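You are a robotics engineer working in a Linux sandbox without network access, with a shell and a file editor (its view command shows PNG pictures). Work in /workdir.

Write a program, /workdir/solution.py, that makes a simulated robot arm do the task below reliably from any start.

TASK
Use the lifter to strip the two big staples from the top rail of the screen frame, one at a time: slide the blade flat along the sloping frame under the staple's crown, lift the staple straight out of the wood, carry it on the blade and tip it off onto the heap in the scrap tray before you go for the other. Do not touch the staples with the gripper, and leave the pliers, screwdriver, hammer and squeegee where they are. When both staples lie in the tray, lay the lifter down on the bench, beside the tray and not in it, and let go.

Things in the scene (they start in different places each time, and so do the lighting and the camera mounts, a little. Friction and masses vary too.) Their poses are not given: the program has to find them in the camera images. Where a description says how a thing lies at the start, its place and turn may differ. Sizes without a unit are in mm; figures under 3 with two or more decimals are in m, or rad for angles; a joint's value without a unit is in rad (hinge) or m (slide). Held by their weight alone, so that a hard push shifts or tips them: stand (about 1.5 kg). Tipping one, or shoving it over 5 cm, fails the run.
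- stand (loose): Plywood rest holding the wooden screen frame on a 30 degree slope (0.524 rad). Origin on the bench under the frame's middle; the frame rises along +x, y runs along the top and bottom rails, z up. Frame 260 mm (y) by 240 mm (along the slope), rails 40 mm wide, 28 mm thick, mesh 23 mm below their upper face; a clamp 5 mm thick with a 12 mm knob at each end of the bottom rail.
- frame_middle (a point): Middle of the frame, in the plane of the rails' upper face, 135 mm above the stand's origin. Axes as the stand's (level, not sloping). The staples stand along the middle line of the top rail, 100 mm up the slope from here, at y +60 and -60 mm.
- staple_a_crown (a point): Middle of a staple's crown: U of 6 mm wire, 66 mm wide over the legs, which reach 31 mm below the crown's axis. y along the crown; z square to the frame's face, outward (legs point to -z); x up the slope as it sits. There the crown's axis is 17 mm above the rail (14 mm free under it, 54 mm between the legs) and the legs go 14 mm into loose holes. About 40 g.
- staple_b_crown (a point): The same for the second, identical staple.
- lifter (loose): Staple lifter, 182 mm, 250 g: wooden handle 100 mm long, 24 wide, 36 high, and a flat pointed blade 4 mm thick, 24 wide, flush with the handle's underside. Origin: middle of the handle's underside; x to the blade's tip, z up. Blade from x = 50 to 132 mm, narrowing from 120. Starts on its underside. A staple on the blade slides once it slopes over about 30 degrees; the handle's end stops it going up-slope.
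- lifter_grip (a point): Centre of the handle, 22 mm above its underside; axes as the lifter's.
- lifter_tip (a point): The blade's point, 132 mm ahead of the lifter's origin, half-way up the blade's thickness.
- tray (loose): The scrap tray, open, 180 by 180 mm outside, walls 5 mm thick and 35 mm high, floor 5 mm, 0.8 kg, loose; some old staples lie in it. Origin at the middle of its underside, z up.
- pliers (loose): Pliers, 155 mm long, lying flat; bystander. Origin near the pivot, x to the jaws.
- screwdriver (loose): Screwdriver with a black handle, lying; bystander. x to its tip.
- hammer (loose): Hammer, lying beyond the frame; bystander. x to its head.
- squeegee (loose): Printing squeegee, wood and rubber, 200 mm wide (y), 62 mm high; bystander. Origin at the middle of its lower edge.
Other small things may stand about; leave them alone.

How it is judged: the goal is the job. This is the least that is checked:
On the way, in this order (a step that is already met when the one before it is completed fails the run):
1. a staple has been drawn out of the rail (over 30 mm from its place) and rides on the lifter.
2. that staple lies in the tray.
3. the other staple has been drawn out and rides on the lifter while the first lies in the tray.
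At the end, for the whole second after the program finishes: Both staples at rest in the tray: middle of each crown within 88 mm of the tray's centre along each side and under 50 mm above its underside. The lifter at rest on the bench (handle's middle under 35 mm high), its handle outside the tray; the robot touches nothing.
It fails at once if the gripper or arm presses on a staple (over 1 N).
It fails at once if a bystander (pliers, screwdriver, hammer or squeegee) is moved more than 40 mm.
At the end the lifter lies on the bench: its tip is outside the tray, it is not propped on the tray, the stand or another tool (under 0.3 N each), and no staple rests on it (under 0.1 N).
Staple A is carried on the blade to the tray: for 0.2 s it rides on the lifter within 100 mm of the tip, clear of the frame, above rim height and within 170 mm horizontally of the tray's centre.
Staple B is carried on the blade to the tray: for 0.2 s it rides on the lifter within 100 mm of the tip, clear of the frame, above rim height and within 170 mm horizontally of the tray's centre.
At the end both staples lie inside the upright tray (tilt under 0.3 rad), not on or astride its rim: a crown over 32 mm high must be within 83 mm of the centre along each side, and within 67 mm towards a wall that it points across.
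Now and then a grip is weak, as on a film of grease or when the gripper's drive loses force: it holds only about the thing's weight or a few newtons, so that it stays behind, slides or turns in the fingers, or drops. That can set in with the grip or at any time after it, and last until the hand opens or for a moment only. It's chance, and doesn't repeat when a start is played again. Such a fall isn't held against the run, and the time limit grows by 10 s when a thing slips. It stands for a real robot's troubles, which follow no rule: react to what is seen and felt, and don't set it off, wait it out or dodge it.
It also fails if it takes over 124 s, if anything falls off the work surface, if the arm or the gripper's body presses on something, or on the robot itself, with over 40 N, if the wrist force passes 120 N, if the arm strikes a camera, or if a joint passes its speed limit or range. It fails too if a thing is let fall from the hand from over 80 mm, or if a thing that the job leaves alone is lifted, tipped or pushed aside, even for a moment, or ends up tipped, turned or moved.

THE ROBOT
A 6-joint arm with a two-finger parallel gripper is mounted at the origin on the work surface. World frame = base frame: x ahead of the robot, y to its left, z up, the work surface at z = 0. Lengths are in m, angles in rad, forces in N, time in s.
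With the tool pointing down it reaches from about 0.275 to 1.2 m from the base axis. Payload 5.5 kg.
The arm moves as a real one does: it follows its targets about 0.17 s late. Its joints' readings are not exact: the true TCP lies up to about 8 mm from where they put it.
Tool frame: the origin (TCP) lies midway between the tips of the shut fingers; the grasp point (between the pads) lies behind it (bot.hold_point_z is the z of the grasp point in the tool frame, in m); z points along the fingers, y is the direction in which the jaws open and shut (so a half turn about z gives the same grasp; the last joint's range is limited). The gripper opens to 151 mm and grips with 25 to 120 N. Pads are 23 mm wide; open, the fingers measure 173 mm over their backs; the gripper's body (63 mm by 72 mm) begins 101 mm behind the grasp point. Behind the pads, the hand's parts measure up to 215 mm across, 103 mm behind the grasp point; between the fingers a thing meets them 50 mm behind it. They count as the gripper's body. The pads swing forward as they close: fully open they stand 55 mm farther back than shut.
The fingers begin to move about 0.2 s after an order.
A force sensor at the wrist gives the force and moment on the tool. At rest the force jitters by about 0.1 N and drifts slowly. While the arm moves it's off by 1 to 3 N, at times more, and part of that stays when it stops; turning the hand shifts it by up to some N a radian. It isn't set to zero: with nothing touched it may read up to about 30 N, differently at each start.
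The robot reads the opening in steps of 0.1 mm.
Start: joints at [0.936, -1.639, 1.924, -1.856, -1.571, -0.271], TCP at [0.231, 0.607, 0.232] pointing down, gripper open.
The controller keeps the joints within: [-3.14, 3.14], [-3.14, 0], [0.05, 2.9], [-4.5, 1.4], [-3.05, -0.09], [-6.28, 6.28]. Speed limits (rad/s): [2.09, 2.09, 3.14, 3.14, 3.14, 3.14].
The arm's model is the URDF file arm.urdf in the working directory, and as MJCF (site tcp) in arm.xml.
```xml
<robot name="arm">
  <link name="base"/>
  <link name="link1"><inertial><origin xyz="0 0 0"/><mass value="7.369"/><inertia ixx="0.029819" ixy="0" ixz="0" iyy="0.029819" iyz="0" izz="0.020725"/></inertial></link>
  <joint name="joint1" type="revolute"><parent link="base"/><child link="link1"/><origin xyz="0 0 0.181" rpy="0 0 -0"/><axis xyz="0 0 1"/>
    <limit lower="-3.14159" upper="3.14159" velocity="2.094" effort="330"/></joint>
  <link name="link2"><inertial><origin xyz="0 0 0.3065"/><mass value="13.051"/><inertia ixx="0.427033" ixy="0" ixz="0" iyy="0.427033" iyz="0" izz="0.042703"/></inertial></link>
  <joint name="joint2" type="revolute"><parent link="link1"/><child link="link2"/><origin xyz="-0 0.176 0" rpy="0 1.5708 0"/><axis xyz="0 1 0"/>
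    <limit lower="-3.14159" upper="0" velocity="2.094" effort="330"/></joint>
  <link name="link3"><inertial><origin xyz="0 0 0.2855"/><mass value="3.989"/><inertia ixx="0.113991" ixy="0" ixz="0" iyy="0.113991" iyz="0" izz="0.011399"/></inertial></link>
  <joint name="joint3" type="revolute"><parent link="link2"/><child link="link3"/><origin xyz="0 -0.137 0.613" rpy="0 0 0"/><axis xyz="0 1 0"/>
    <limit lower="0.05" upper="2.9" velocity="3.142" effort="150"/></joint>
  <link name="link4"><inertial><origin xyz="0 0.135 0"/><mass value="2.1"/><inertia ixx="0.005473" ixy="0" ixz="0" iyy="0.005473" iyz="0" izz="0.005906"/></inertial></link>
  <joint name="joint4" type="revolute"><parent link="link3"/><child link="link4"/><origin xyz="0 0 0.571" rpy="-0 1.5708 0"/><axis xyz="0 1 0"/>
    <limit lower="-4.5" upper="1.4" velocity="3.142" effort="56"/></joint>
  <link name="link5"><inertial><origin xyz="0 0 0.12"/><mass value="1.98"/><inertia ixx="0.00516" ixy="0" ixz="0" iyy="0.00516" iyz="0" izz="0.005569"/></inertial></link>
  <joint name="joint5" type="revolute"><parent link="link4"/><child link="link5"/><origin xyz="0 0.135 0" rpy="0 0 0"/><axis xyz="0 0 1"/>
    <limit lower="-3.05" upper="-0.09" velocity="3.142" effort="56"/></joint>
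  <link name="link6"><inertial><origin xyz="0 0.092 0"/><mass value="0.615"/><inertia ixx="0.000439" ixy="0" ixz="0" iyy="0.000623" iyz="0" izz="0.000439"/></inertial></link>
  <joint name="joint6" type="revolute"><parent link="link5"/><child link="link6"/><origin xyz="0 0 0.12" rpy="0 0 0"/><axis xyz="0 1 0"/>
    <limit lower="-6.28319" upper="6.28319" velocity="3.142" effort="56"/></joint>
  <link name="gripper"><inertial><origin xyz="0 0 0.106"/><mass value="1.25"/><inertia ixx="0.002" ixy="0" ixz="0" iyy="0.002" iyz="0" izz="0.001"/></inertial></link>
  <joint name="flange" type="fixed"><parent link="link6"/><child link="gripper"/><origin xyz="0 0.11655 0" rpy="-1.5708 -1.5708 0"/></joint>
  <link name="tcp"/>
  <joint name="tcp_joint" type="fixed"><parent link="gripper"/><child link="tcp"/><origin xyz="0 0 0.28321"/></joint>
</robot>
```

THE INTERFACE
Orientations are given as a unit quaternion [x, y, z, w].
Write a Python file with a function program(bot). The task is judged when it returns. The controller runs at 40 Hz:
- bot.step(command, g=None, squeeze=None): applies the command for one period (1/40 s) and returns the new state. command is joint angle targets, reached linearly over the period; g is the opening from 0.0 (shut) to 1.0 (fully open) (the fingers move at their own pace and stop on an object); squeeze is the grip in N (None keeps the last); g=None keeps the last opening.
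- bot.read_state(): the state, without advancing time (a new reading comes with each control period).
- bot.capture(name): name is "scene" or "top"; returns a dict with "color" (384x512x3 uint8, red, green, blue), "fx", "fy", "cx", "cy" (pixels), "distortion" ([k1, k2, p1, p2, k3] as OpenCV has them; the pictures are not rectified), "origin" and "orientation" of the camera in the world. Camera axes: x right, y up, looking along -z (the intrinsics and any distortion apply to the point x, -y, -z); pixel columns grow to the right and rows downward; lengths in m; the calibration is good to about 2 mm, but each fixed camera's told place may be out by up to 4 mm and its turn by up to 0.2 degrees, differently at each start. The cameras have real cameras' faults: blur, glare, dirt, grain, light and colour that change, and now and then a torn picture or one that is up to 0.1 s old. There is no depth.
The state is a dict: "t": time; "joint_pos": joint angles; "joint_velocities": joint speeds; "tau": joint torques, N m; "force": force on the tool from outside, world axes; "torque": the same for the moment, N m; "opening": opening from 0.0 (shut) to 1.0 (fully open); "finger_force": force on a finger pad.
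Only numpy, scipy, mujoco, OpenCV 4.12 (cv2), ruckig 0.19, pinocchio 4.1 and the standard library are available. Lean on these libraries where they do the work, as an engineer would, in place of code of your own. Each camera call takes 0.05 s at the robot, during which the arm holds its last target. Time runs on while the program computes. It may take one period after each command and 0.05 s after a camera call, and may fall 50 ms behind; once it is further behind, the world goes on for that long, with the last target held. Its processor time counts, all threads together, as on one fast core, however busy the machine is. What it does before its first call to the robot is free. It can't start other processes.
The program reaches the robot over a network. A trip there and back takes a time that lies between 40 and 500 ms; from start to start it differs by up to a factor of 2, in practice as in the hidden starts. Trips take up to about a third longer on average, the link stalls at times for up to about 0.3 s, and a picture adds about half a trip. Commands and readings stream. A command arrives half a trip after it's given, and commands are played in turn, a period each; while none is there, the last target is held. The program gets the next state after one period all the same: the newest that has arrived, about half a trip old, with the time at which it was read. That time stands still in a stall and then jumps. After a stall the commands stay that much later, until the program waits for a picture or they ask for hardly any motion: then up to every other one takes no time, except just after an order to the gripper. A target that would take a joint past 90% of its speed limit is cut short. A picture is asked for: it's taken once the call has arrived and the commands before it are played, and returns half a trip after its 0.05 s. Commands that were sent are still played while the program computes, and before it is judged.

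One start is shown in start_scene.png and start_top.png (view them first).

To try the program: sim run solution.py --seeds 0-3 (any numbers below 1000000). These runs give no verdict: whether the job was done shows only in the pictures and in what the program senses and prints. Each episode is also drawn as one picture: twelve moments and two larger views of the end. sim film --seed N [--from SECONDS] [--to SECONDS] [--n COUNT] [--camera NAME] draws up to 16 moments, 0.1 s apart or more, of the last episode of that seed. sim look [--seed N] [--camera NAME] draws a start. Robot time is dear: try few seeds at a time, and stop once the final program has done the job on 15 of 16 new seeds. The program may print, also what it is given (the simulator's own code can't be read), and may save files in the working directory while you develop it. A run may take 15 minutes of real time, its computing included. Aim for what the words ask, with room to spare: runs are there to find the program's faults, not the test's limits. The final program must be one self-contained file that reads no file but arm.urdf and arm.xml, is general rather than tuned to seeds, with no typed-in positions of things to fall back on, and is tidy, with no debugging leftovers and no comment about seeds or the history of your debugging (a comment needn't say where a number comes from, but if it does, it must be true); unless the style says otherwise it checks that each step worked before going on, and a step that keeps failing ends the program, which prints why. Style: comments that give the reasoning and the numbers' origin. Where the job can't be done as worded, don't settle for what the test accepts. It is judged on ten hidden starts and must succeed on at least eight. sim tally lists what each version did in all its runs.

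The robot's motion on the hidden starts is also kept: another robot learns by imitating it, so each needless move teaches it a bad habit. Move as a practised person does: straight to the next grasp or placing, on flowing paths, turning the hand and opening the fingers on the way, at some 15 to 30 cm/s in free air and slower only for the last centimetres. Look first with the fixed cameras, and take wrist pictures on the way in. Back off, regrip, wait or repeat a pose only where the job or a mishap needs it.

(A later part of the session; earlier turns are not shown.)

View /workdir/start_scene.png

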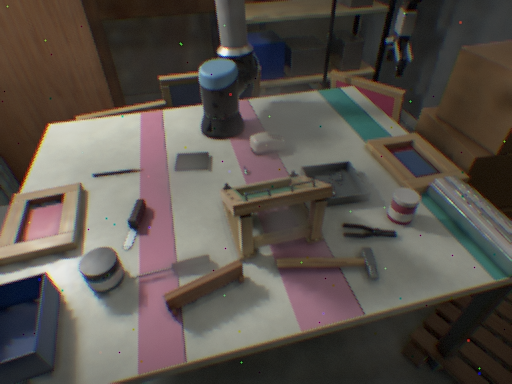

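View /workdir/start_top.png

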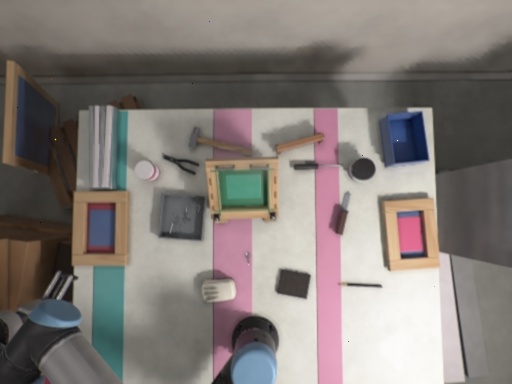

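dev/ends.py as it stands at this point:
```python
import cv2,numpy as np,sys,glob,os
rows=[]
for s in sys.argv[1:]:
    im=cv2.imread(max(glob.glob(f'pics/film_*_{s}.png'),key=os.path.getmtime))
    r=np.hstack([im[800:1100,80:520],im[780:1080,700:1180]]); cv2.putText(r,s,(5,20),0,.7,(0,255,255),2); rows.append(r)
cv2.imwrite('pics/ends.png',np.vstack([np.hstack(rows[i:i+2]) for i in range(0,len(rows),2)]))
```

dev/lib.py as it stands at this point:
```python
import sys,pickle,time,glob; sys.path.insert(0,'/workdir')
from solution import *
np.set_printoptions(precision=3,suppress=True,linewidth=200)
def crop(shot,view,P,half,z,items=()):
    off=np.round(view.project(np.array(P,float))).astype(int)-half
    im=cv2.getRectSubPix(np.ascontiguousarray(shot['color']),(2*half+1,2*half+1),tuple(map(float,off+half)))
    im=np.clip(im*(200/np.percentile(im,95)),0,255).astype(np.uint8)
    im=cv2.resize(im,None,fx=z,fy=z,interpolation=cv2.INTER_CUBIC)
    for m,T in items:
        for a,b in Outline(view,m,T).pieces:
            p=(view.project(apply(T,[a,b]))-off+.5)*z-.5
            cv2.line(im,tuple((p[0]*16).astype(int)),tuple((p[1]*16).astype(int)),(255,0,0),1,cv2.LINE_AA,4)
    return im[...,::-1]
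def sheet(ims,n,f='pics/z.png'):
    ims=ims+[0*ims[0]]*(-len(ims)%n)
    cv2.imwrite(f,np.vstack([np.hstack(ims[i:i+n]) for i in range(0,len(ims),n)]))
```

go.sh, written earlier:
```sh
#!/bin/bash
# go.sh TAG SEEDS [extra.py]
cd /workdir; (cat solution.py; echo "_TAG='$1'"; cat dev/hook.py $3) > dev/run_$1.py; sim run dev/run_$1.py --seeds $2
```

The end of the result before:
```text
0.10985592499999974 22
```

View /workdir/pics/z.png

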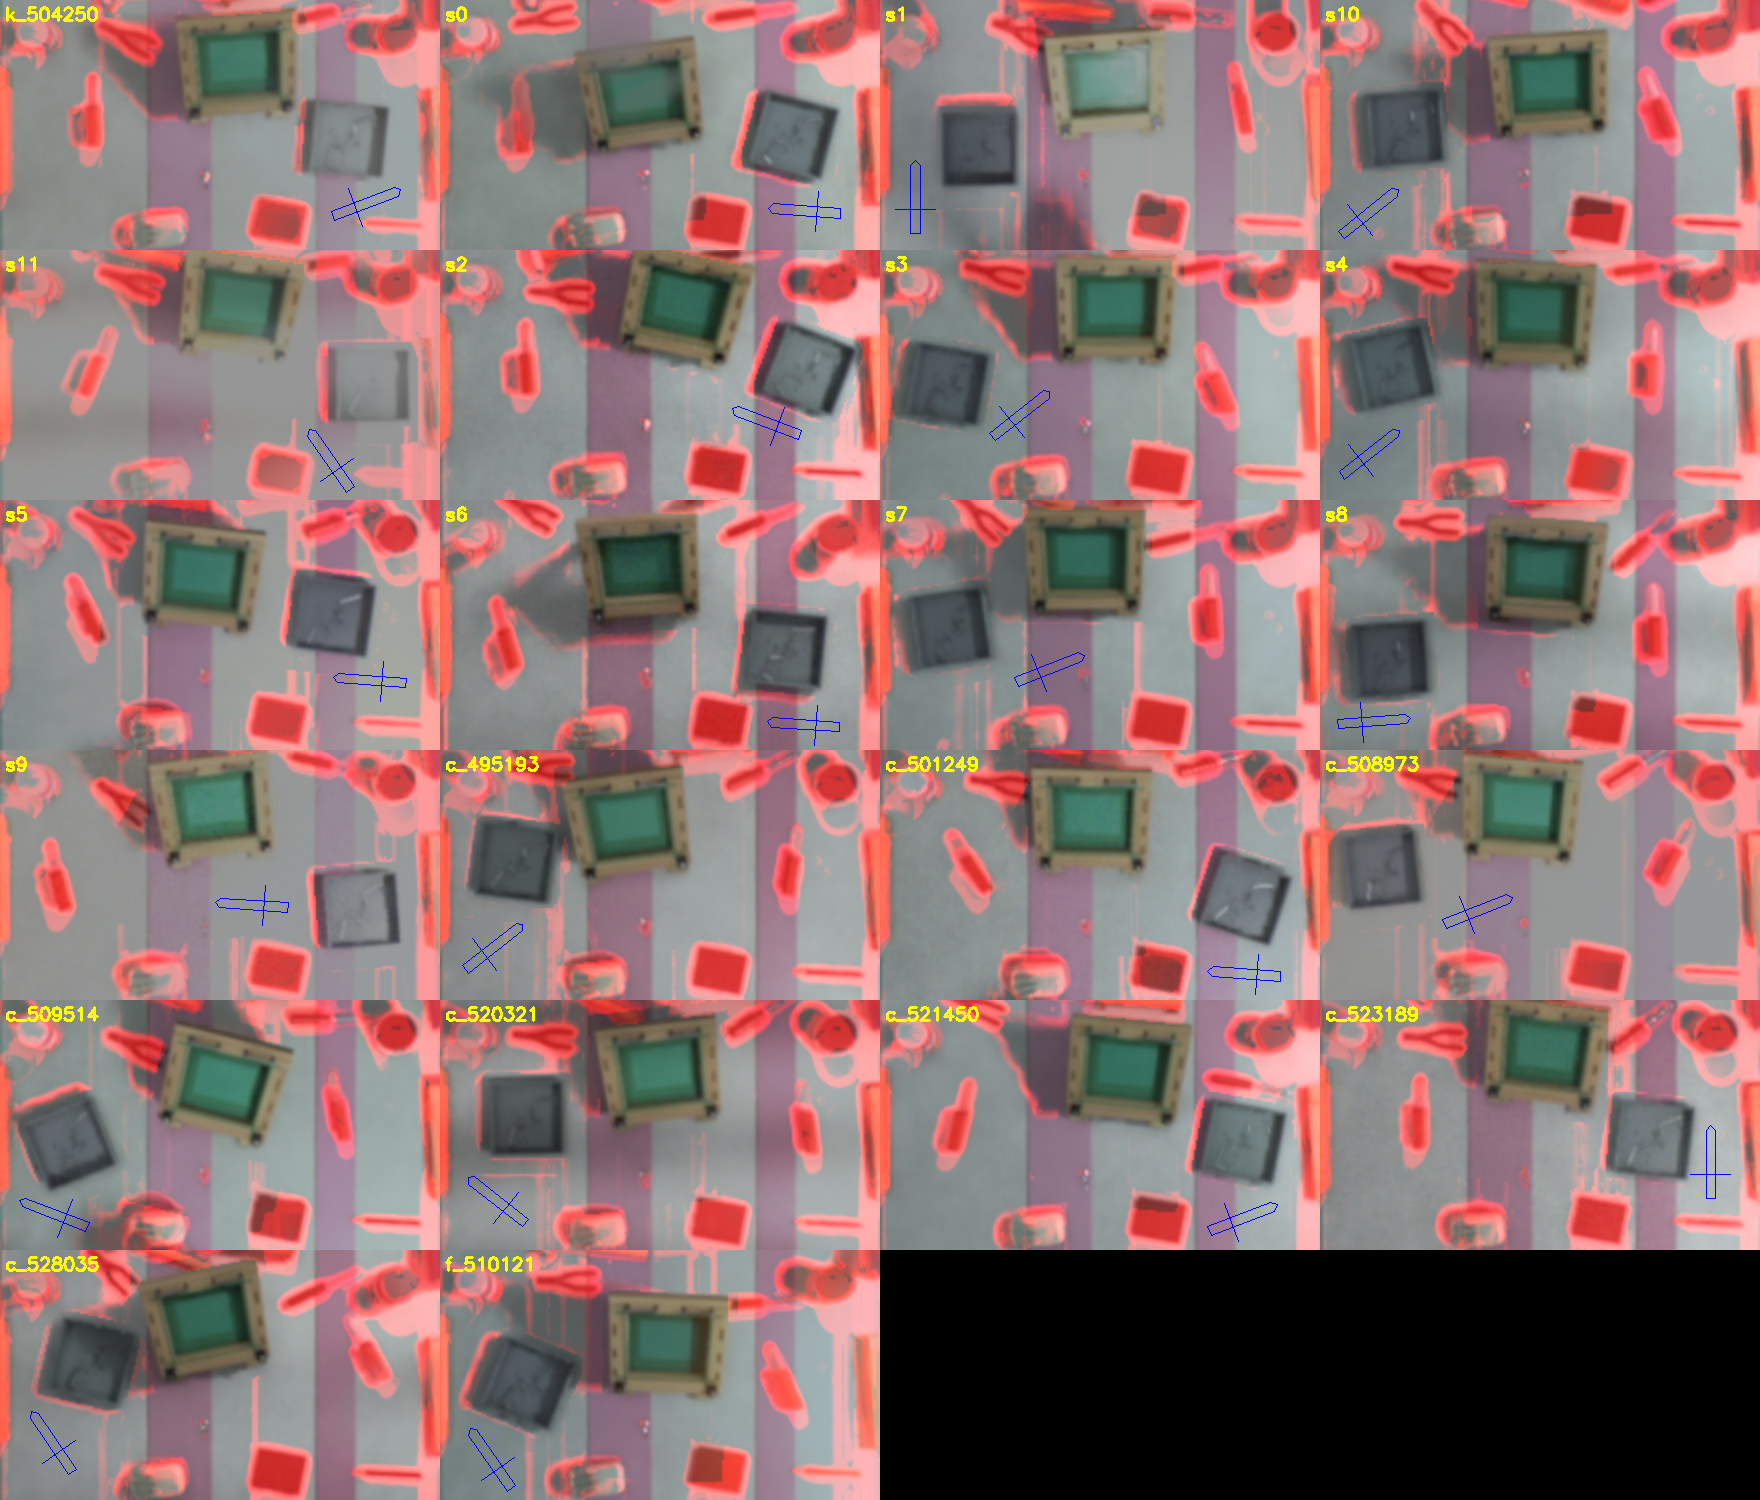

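```bash
cd /workdir && awk 'length>120{print NR": "length}' solution.py; for s in 120 121 122 123 124 125; do sim run solution.py --seeds $s | grep -v -E "drawn|^1 run|printed"; sim tally | tail -1 | sed 's/.*peak wrist/   tally: peak wrist/'; done; python dev/ends.py 120 121 122 123 124 125
```

View /workdir/pics/ends.png

```text
seed 120: ran (38.73 s, 0.93 s of it while the program computed)
  peaks (forces smoothed over 0.04 s; joint_speed as a share of its limit): {'wrist_N': 18.49, 'joint_speed': 0.37}
    Both staples are in the tray and the lifter lies beside it.
   tally: peak wrist force 18 N, highest fall 35 mm, largest shift of a thing to be left alone 0 mm
seed 121: ran (36.23 s, 0.9 s of it while the program computed)
  peaks (forces smoothed over 0.04 s; joint_speed as a share of its limit): {'wrist_N': 18.58, 'joint_speed': 0.37}
    Both staples are in the tray and the lifter lies beside it.
   tally: peak wrist force 19 N, highest fall 36 mm, largest shift of a thing to be left alone 2 mm
seed 122: ran (38.67 s, 0.92 s of it while the program computed)
  peaks (forces smoothed over 0.04 s; joint_speed as a share of its limit): {'wrist_N': 18.55, 'joint_speed': 0.44}
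    Both staples are in the tray and the lifter lies beside it.
   tally: peak wrist force 19 N, highest fall 36 mm, largest shift of a thing to be left alone 8 mm
seed 123: ran (99.19 s, 9.5 s of it while the program computed)
  peaks (forces smoothed over 0.04 s; joint_speed as a share of its limit): {'wrist_N': 22.41, 'joint_speed': 0.37}
    19.8 s: the lifter has moved in the fingers
    35.3 s: the grip went weak
    46.9 s: the lifter has moved in the fingers
    64.4 s: the lifter has moved in the fingers
    Both staples are in the tray and the lifter lies beside it.
   tally: peak wrist force 22 N, highest fall 36 mm, largest shift of a thing to be left alone 8 mm
seed 124: ran (37.89 s, 0.99 s of it while the program computed)
  peaks (forces smoothed over 0.04 s; joint_speed as a share of its limit): {'wrist_N': 19.95, 'joint_speed': 0.37}
    Both staples are in the tray and the lifter lies beside it.
   tally: peak wrist force 22 N, highest fall 36 mm, largest shift of a thing to be left alone 9 mm
seed 125: ran (95.01 s, 10.78 s of it while the program computed)
  peaks (forces smoothed over 0.04 s; joint_speed as a share of its limit): {'wrist_N': 38.84, 'joint_speed': 0.34}
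    12.3 s: the lifter has moved in the fingers
    30.4 s: the lifter has moved in the fingers
    48.6 s: the lifter has moved in the fingers
    66.5 s: the lifter has moved in the fingers
    84.9 s: the lifter has moved in the fingers
    Stopped: too many setbacks, the last being that the lifter has moved in the fingers
   tally: peak wrist force 39 N, highest fall 36 mm, largest shift of a thing to be left alone 9 mm
```

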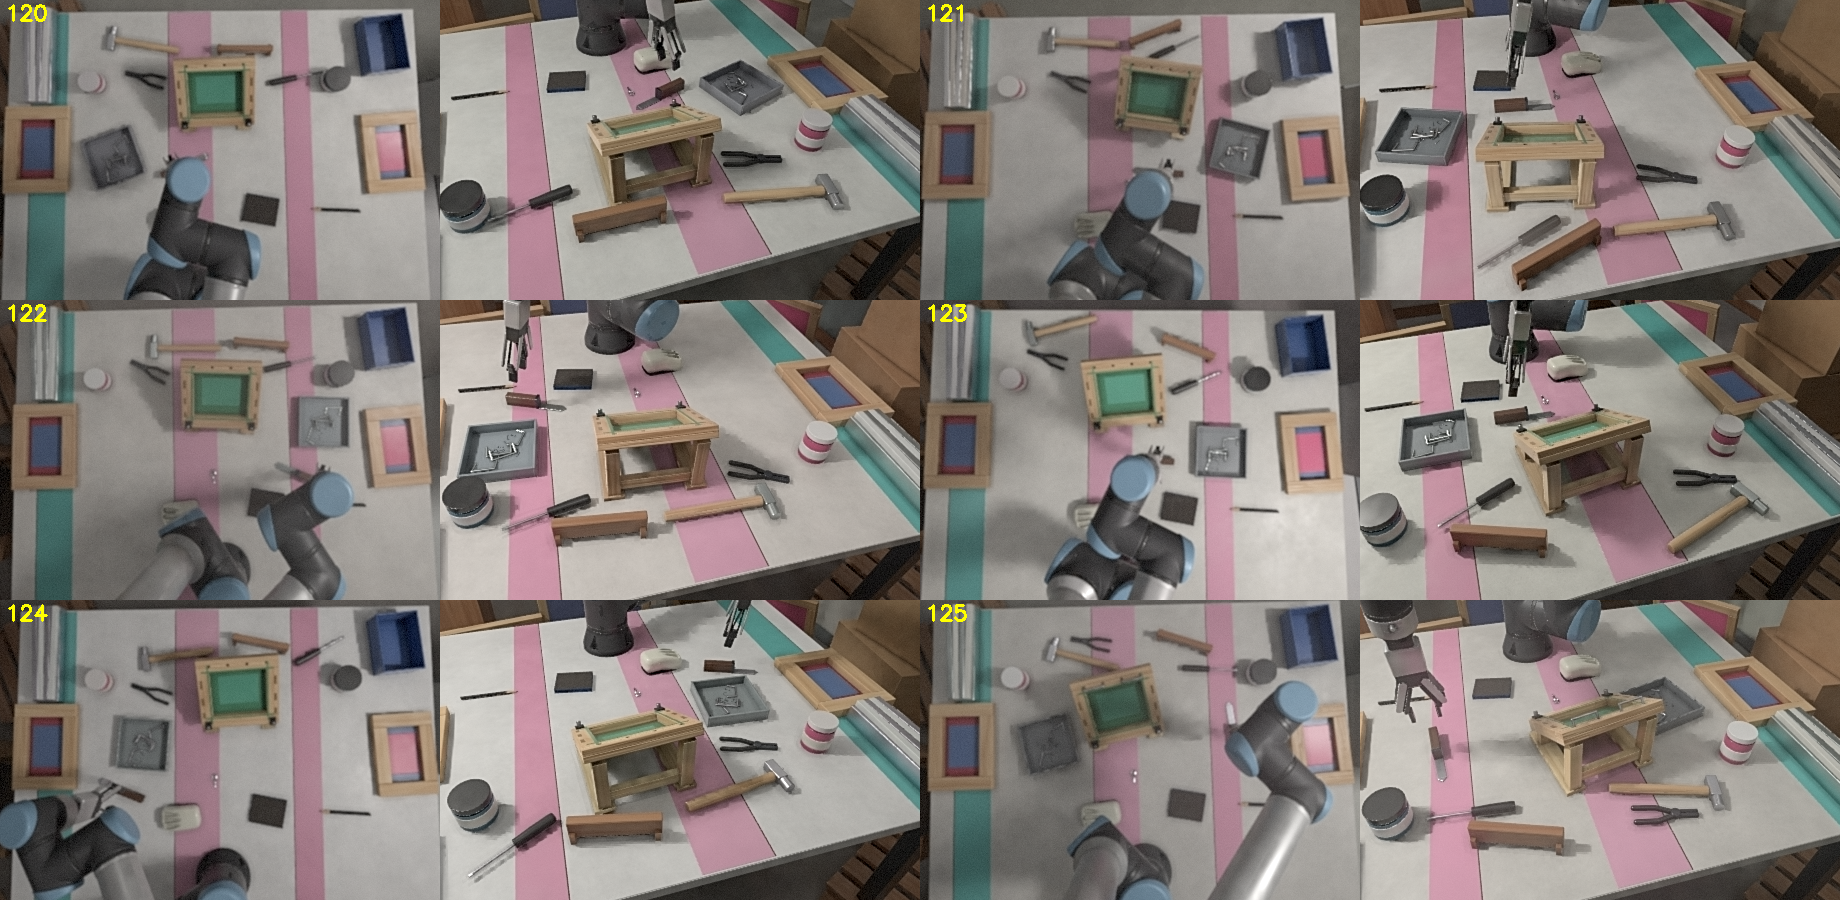

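```bash
cd /workdir && cat > dev/stop.py <<'E'
def _stop(self): raise Failure('dev stop')
Job.recover=_stop
E
dev/go.sh g 123,125 dev/stop.py | grep -v drawn; for s in 122 124; do for c in top scene; do p=$(sim film --seed $s --from 0 --to 200 --n 2 --camera $c | sed 's/picture: //'); cp $p pics/fl/${c}_$s.png; done; done; python - <<'E'
import cv2,numpy as np
ims=[]
for s in (122,124):
  row=[]
  for c in ('top','scene'):
    im=cv2.imread(f'pics/fl/{c}_{s}.png').astype(np.float32).mean(2)
    a,b=[cv2.GaussianBlur(x,(0,0),.6) for x in (im[:,:600],im[:,600:])]
    d=np.log((b+8)/(a+8)); d-=cv2.medianBlur(np.clip(128+100*d,0,255).astype(np.uint8),21)/100.-1.28
    o=np.dstack([a*.5+60]*3); o[...,2]+=900*np.maximum(d,0); o[...,0]+=900*np.maximum(-d,0)
    row.append(cv2.resize(np.clip(o,0,255).astype(np.uint8),None,fx=1.5,fy=1.5))
  ims.append(np.hstack(row))
cv2.imwrite('pics/d_top.png',np.vstack(ims))
E
cat dev/t9.py | head -40
```

View /workdir/pics/d_top.png

```text
seed 123: ran (36.51 s, 0.92 s of it while the program computed)
  peaks (forces smoothed over 0.04 s; joint_speed as a share of its limit): {'wrist_N': 21.92, 'joint_speed': 0.37}
  printed:
    Both staples are in the tray and the lifter lies beside it.
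    peaks [(4.8, 41)]
    /workdir/data/g_505698.pkl
seed 125: ran (14.94 s, 2.14 s of it while the program computed)
  peaks (forces smoothed over 0.04 s; joint_speed as a share of its limit): {'wrist_N': 19.71, 'joint_speed': 0.34}
  printed:
    12.1 s: the lifter has moved in the fingers
    Stopped: dev stop
    peaks [(9.4, 36)]
    /workdir/data/g_500663.pkl
2 run
from lib import *
ims=[]
for f in sys.argv[1:]:
    r=pickle.load(open(f,'rb')); S=r['shots']
    V0=[View(S[k]['shot'],r['shifts'][k]) for k in (0,1)]
    old=[cv2.circle(cv2.dilate(v.brown,np.ones((3,3))),v.project(apply(r['home'],(.03,0,.02))).astype(int).tolist(),35,0,-1) for v in V0]
    for i,s in enumerate(S):
        if s['name']=='top' and 'look_again' in str(s['stack']):
            V=[View(S[i+k]['shot'],r['shifts'][k]) for k in (0,1)]
            for v,o in zip(V,old): v.brown=np.maximum(v.brown-o,0)
            t0=time.process_time()
            T,sc=find_fallen(V,np.array([.5,0,0]),r['stand'],r['tray']); print(coords(T),sc,time.process_time()-t0)
            ims+=[crop(S[i+k]['shot'],V[k],T[:3,3],45,4,it) for k in (0,1) for it in ([],[(HANDLE,T),(BLADE,T)])]
sheet(ims,4)
```

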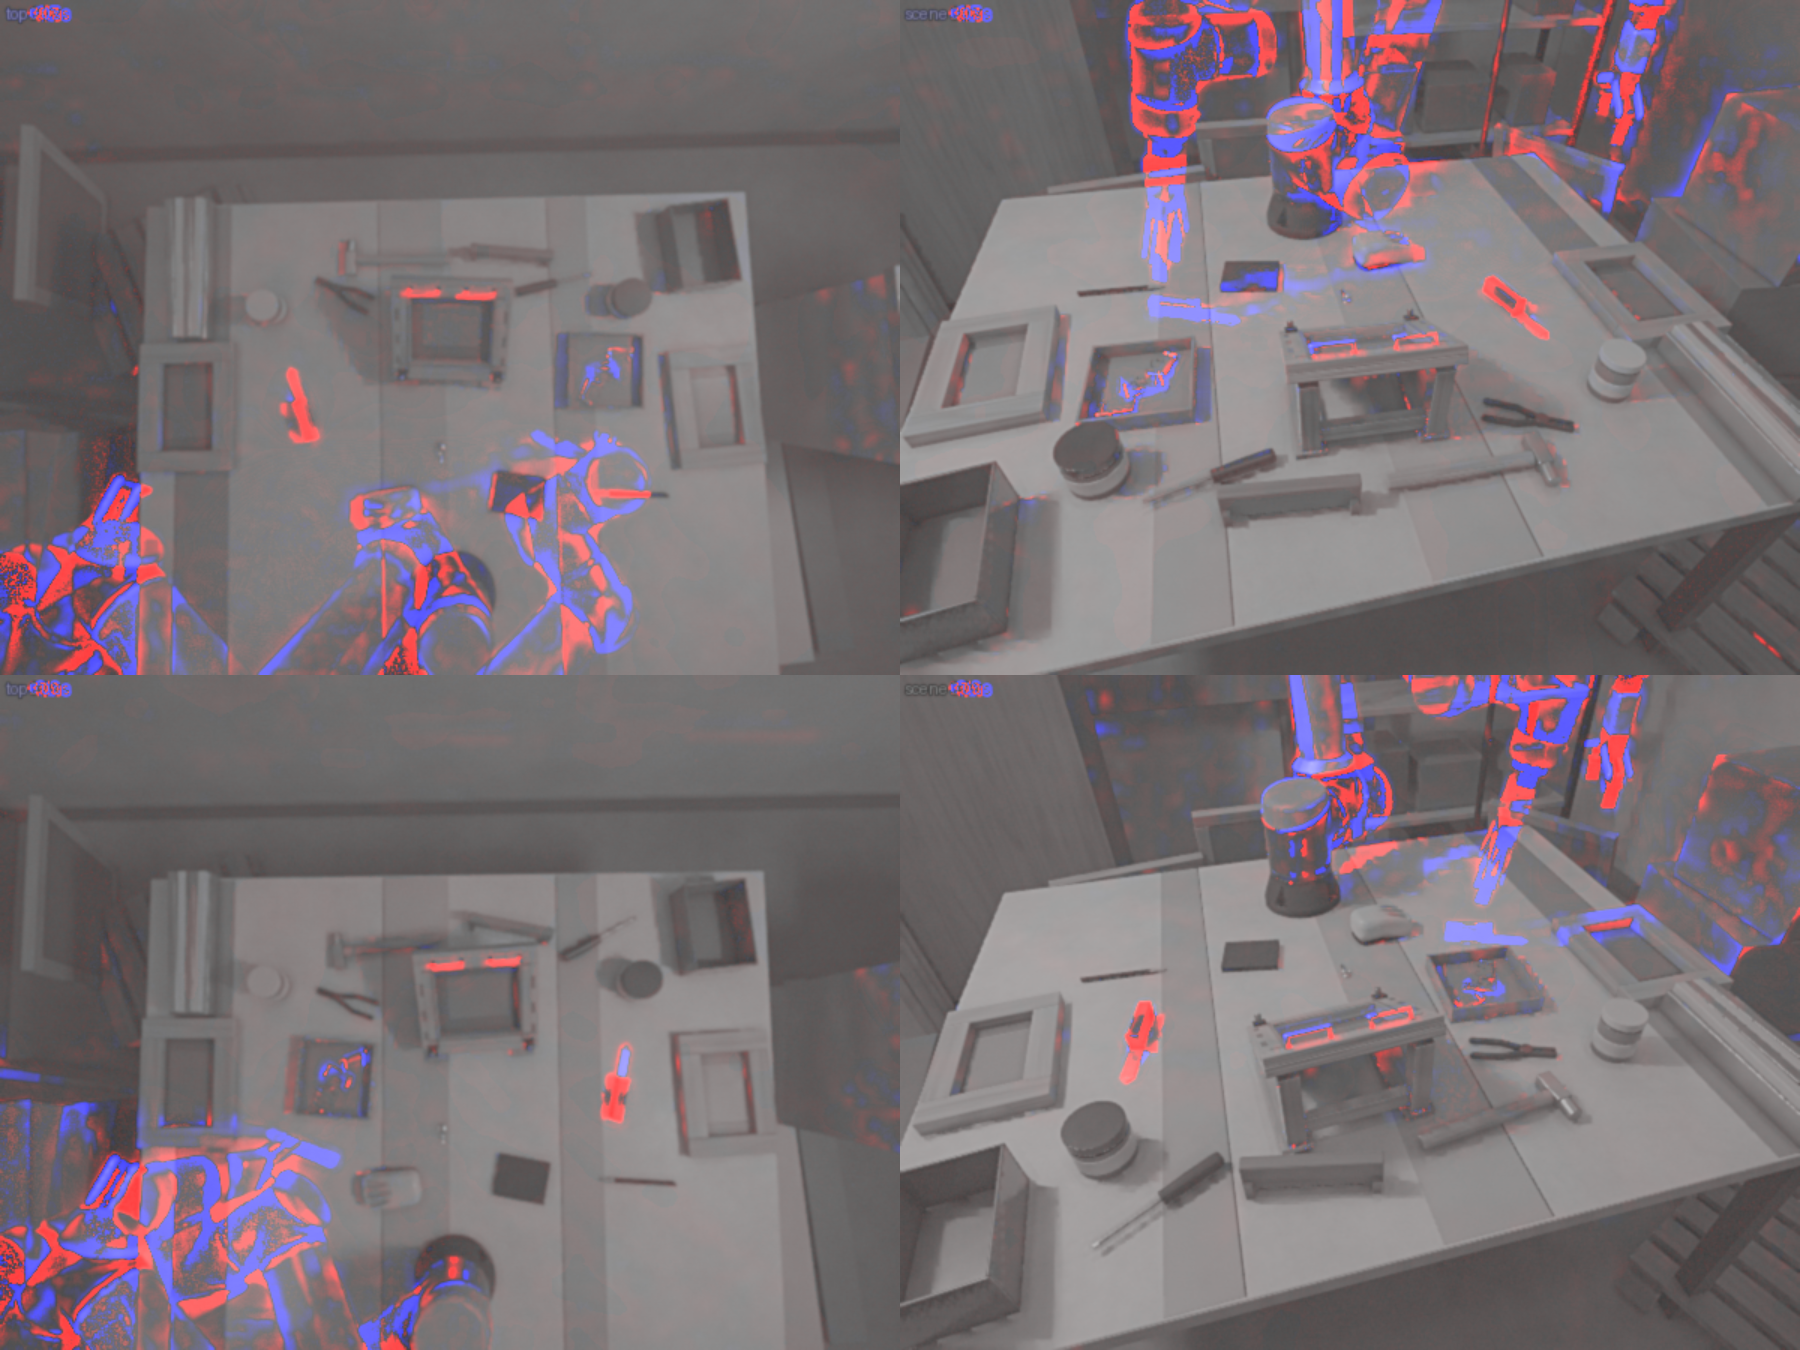

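```bash
cd /workdir && python - <<'E'
import cv2,numpy as np
rows=[]
for s,c,(x,y) in ((122,'top',(400,248)),(122,'scene',(165,255)),(124,'top',(220,268)),(124,'scene',(390,205))):
    im=cv2.imread(f'pics/fl/{c}_{s}.png')
    a,b=[cv2.resize(im[y-38:y+38,k+x-50:k+x+50],None,fx=4.5,fy=4.5,interpolation=cv2.INTER_CUBIC) for k in (0,600)]
    rows.append(np.hstack([a,b,np.dstack([a.mean(2),a.mean(2),b.mean(2)*a.mean()/b.mean()]).clip(0,255).astype(np.uint8)]))
cv2.imwrite('pics/d_top.png',np.vstack(rows))
E
cat > dev/t17.py <<'E'
from lib import *
ims=[]
for f in sys.argv[1:]:
    r=pickle.load(open(f,'rb')); S=r['shots']; sh=r['shifts']
    k0=max(i for i,s in enumerate(S) if s['name']=='scene' and 'begin' in str(s['stack']))
    bg=View(S[k0]['shot'],sh[1])
    for i,s in enumerate(S):
        if s['name']=='top' and ("'hover'" in str(s['stack']) or "'aim'" in str(s['stack'])):
            V=[View(S[i+k]['shot'],sh[k]) for k in (0,1)]; T=s['tcp']@s['held']
            seated,free,gain=find_held(V,bg,T,s['tcp'],-0.012)
            sag=((seated-free)@TIP)[:3,3]@r['face'][:3,2]
            print(f,round(s['t'],1),'yaw',r['stand'][2].round(2),'seated',(seated-T)[:3,3]*1e3,'free',(free-T)[:3,3]*1e3,'pitch %.2f'%(coords(free)[4]-coords(T)[4]),'gain %.3f sag %.1f'%(gain,sag*1e3))
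            P=apply(T,(.08,0,0))
            ims+=[crop(S[i+k]['shot'],V[k],P,28,5,it) for k in (0,1) for it in ([],[(HANDLE,seated),(BLADE,seated)],[(HANDLE,free),(BLADE,free)])]
sheet(ims,6)
E
grep -rn "hold_z\|hold_point" dev/t*.py | head -3; python dev/t17.py data/g_*.pkl
```

View /workdir/pics/d_top.png

View /workdir/pics/z.png

```text
data/g_500663.pkl 12.1 yaw 0.21 seated [-3.586 -1.372  0.   ] free [-3.226  1.727 -2.932] pitch 0.24 gain 0.329 sag 34.0
data/g_500663.pkl 12.1 yaw 0.21 seated [-3.309 -0.667  0.   ] free [-3.816  2.401 -3.298] pitch 0.24 gain 0.359 sag 34.2
data/g_505698.pkl 7.2 yaw 0.09 seated [-1.099  1.635  0.   ] free [-5.422  0.876  2.671] pitch 0.06 gain 0.015 sag 2.8
data/g_505698.pkl 19.4 yaw 0.09 seated [-6.339 -1.143 -0.   ] free [-13.888  -0.944   8.63 ] pitch -0.47 gain 0.060 sag -71.5
```

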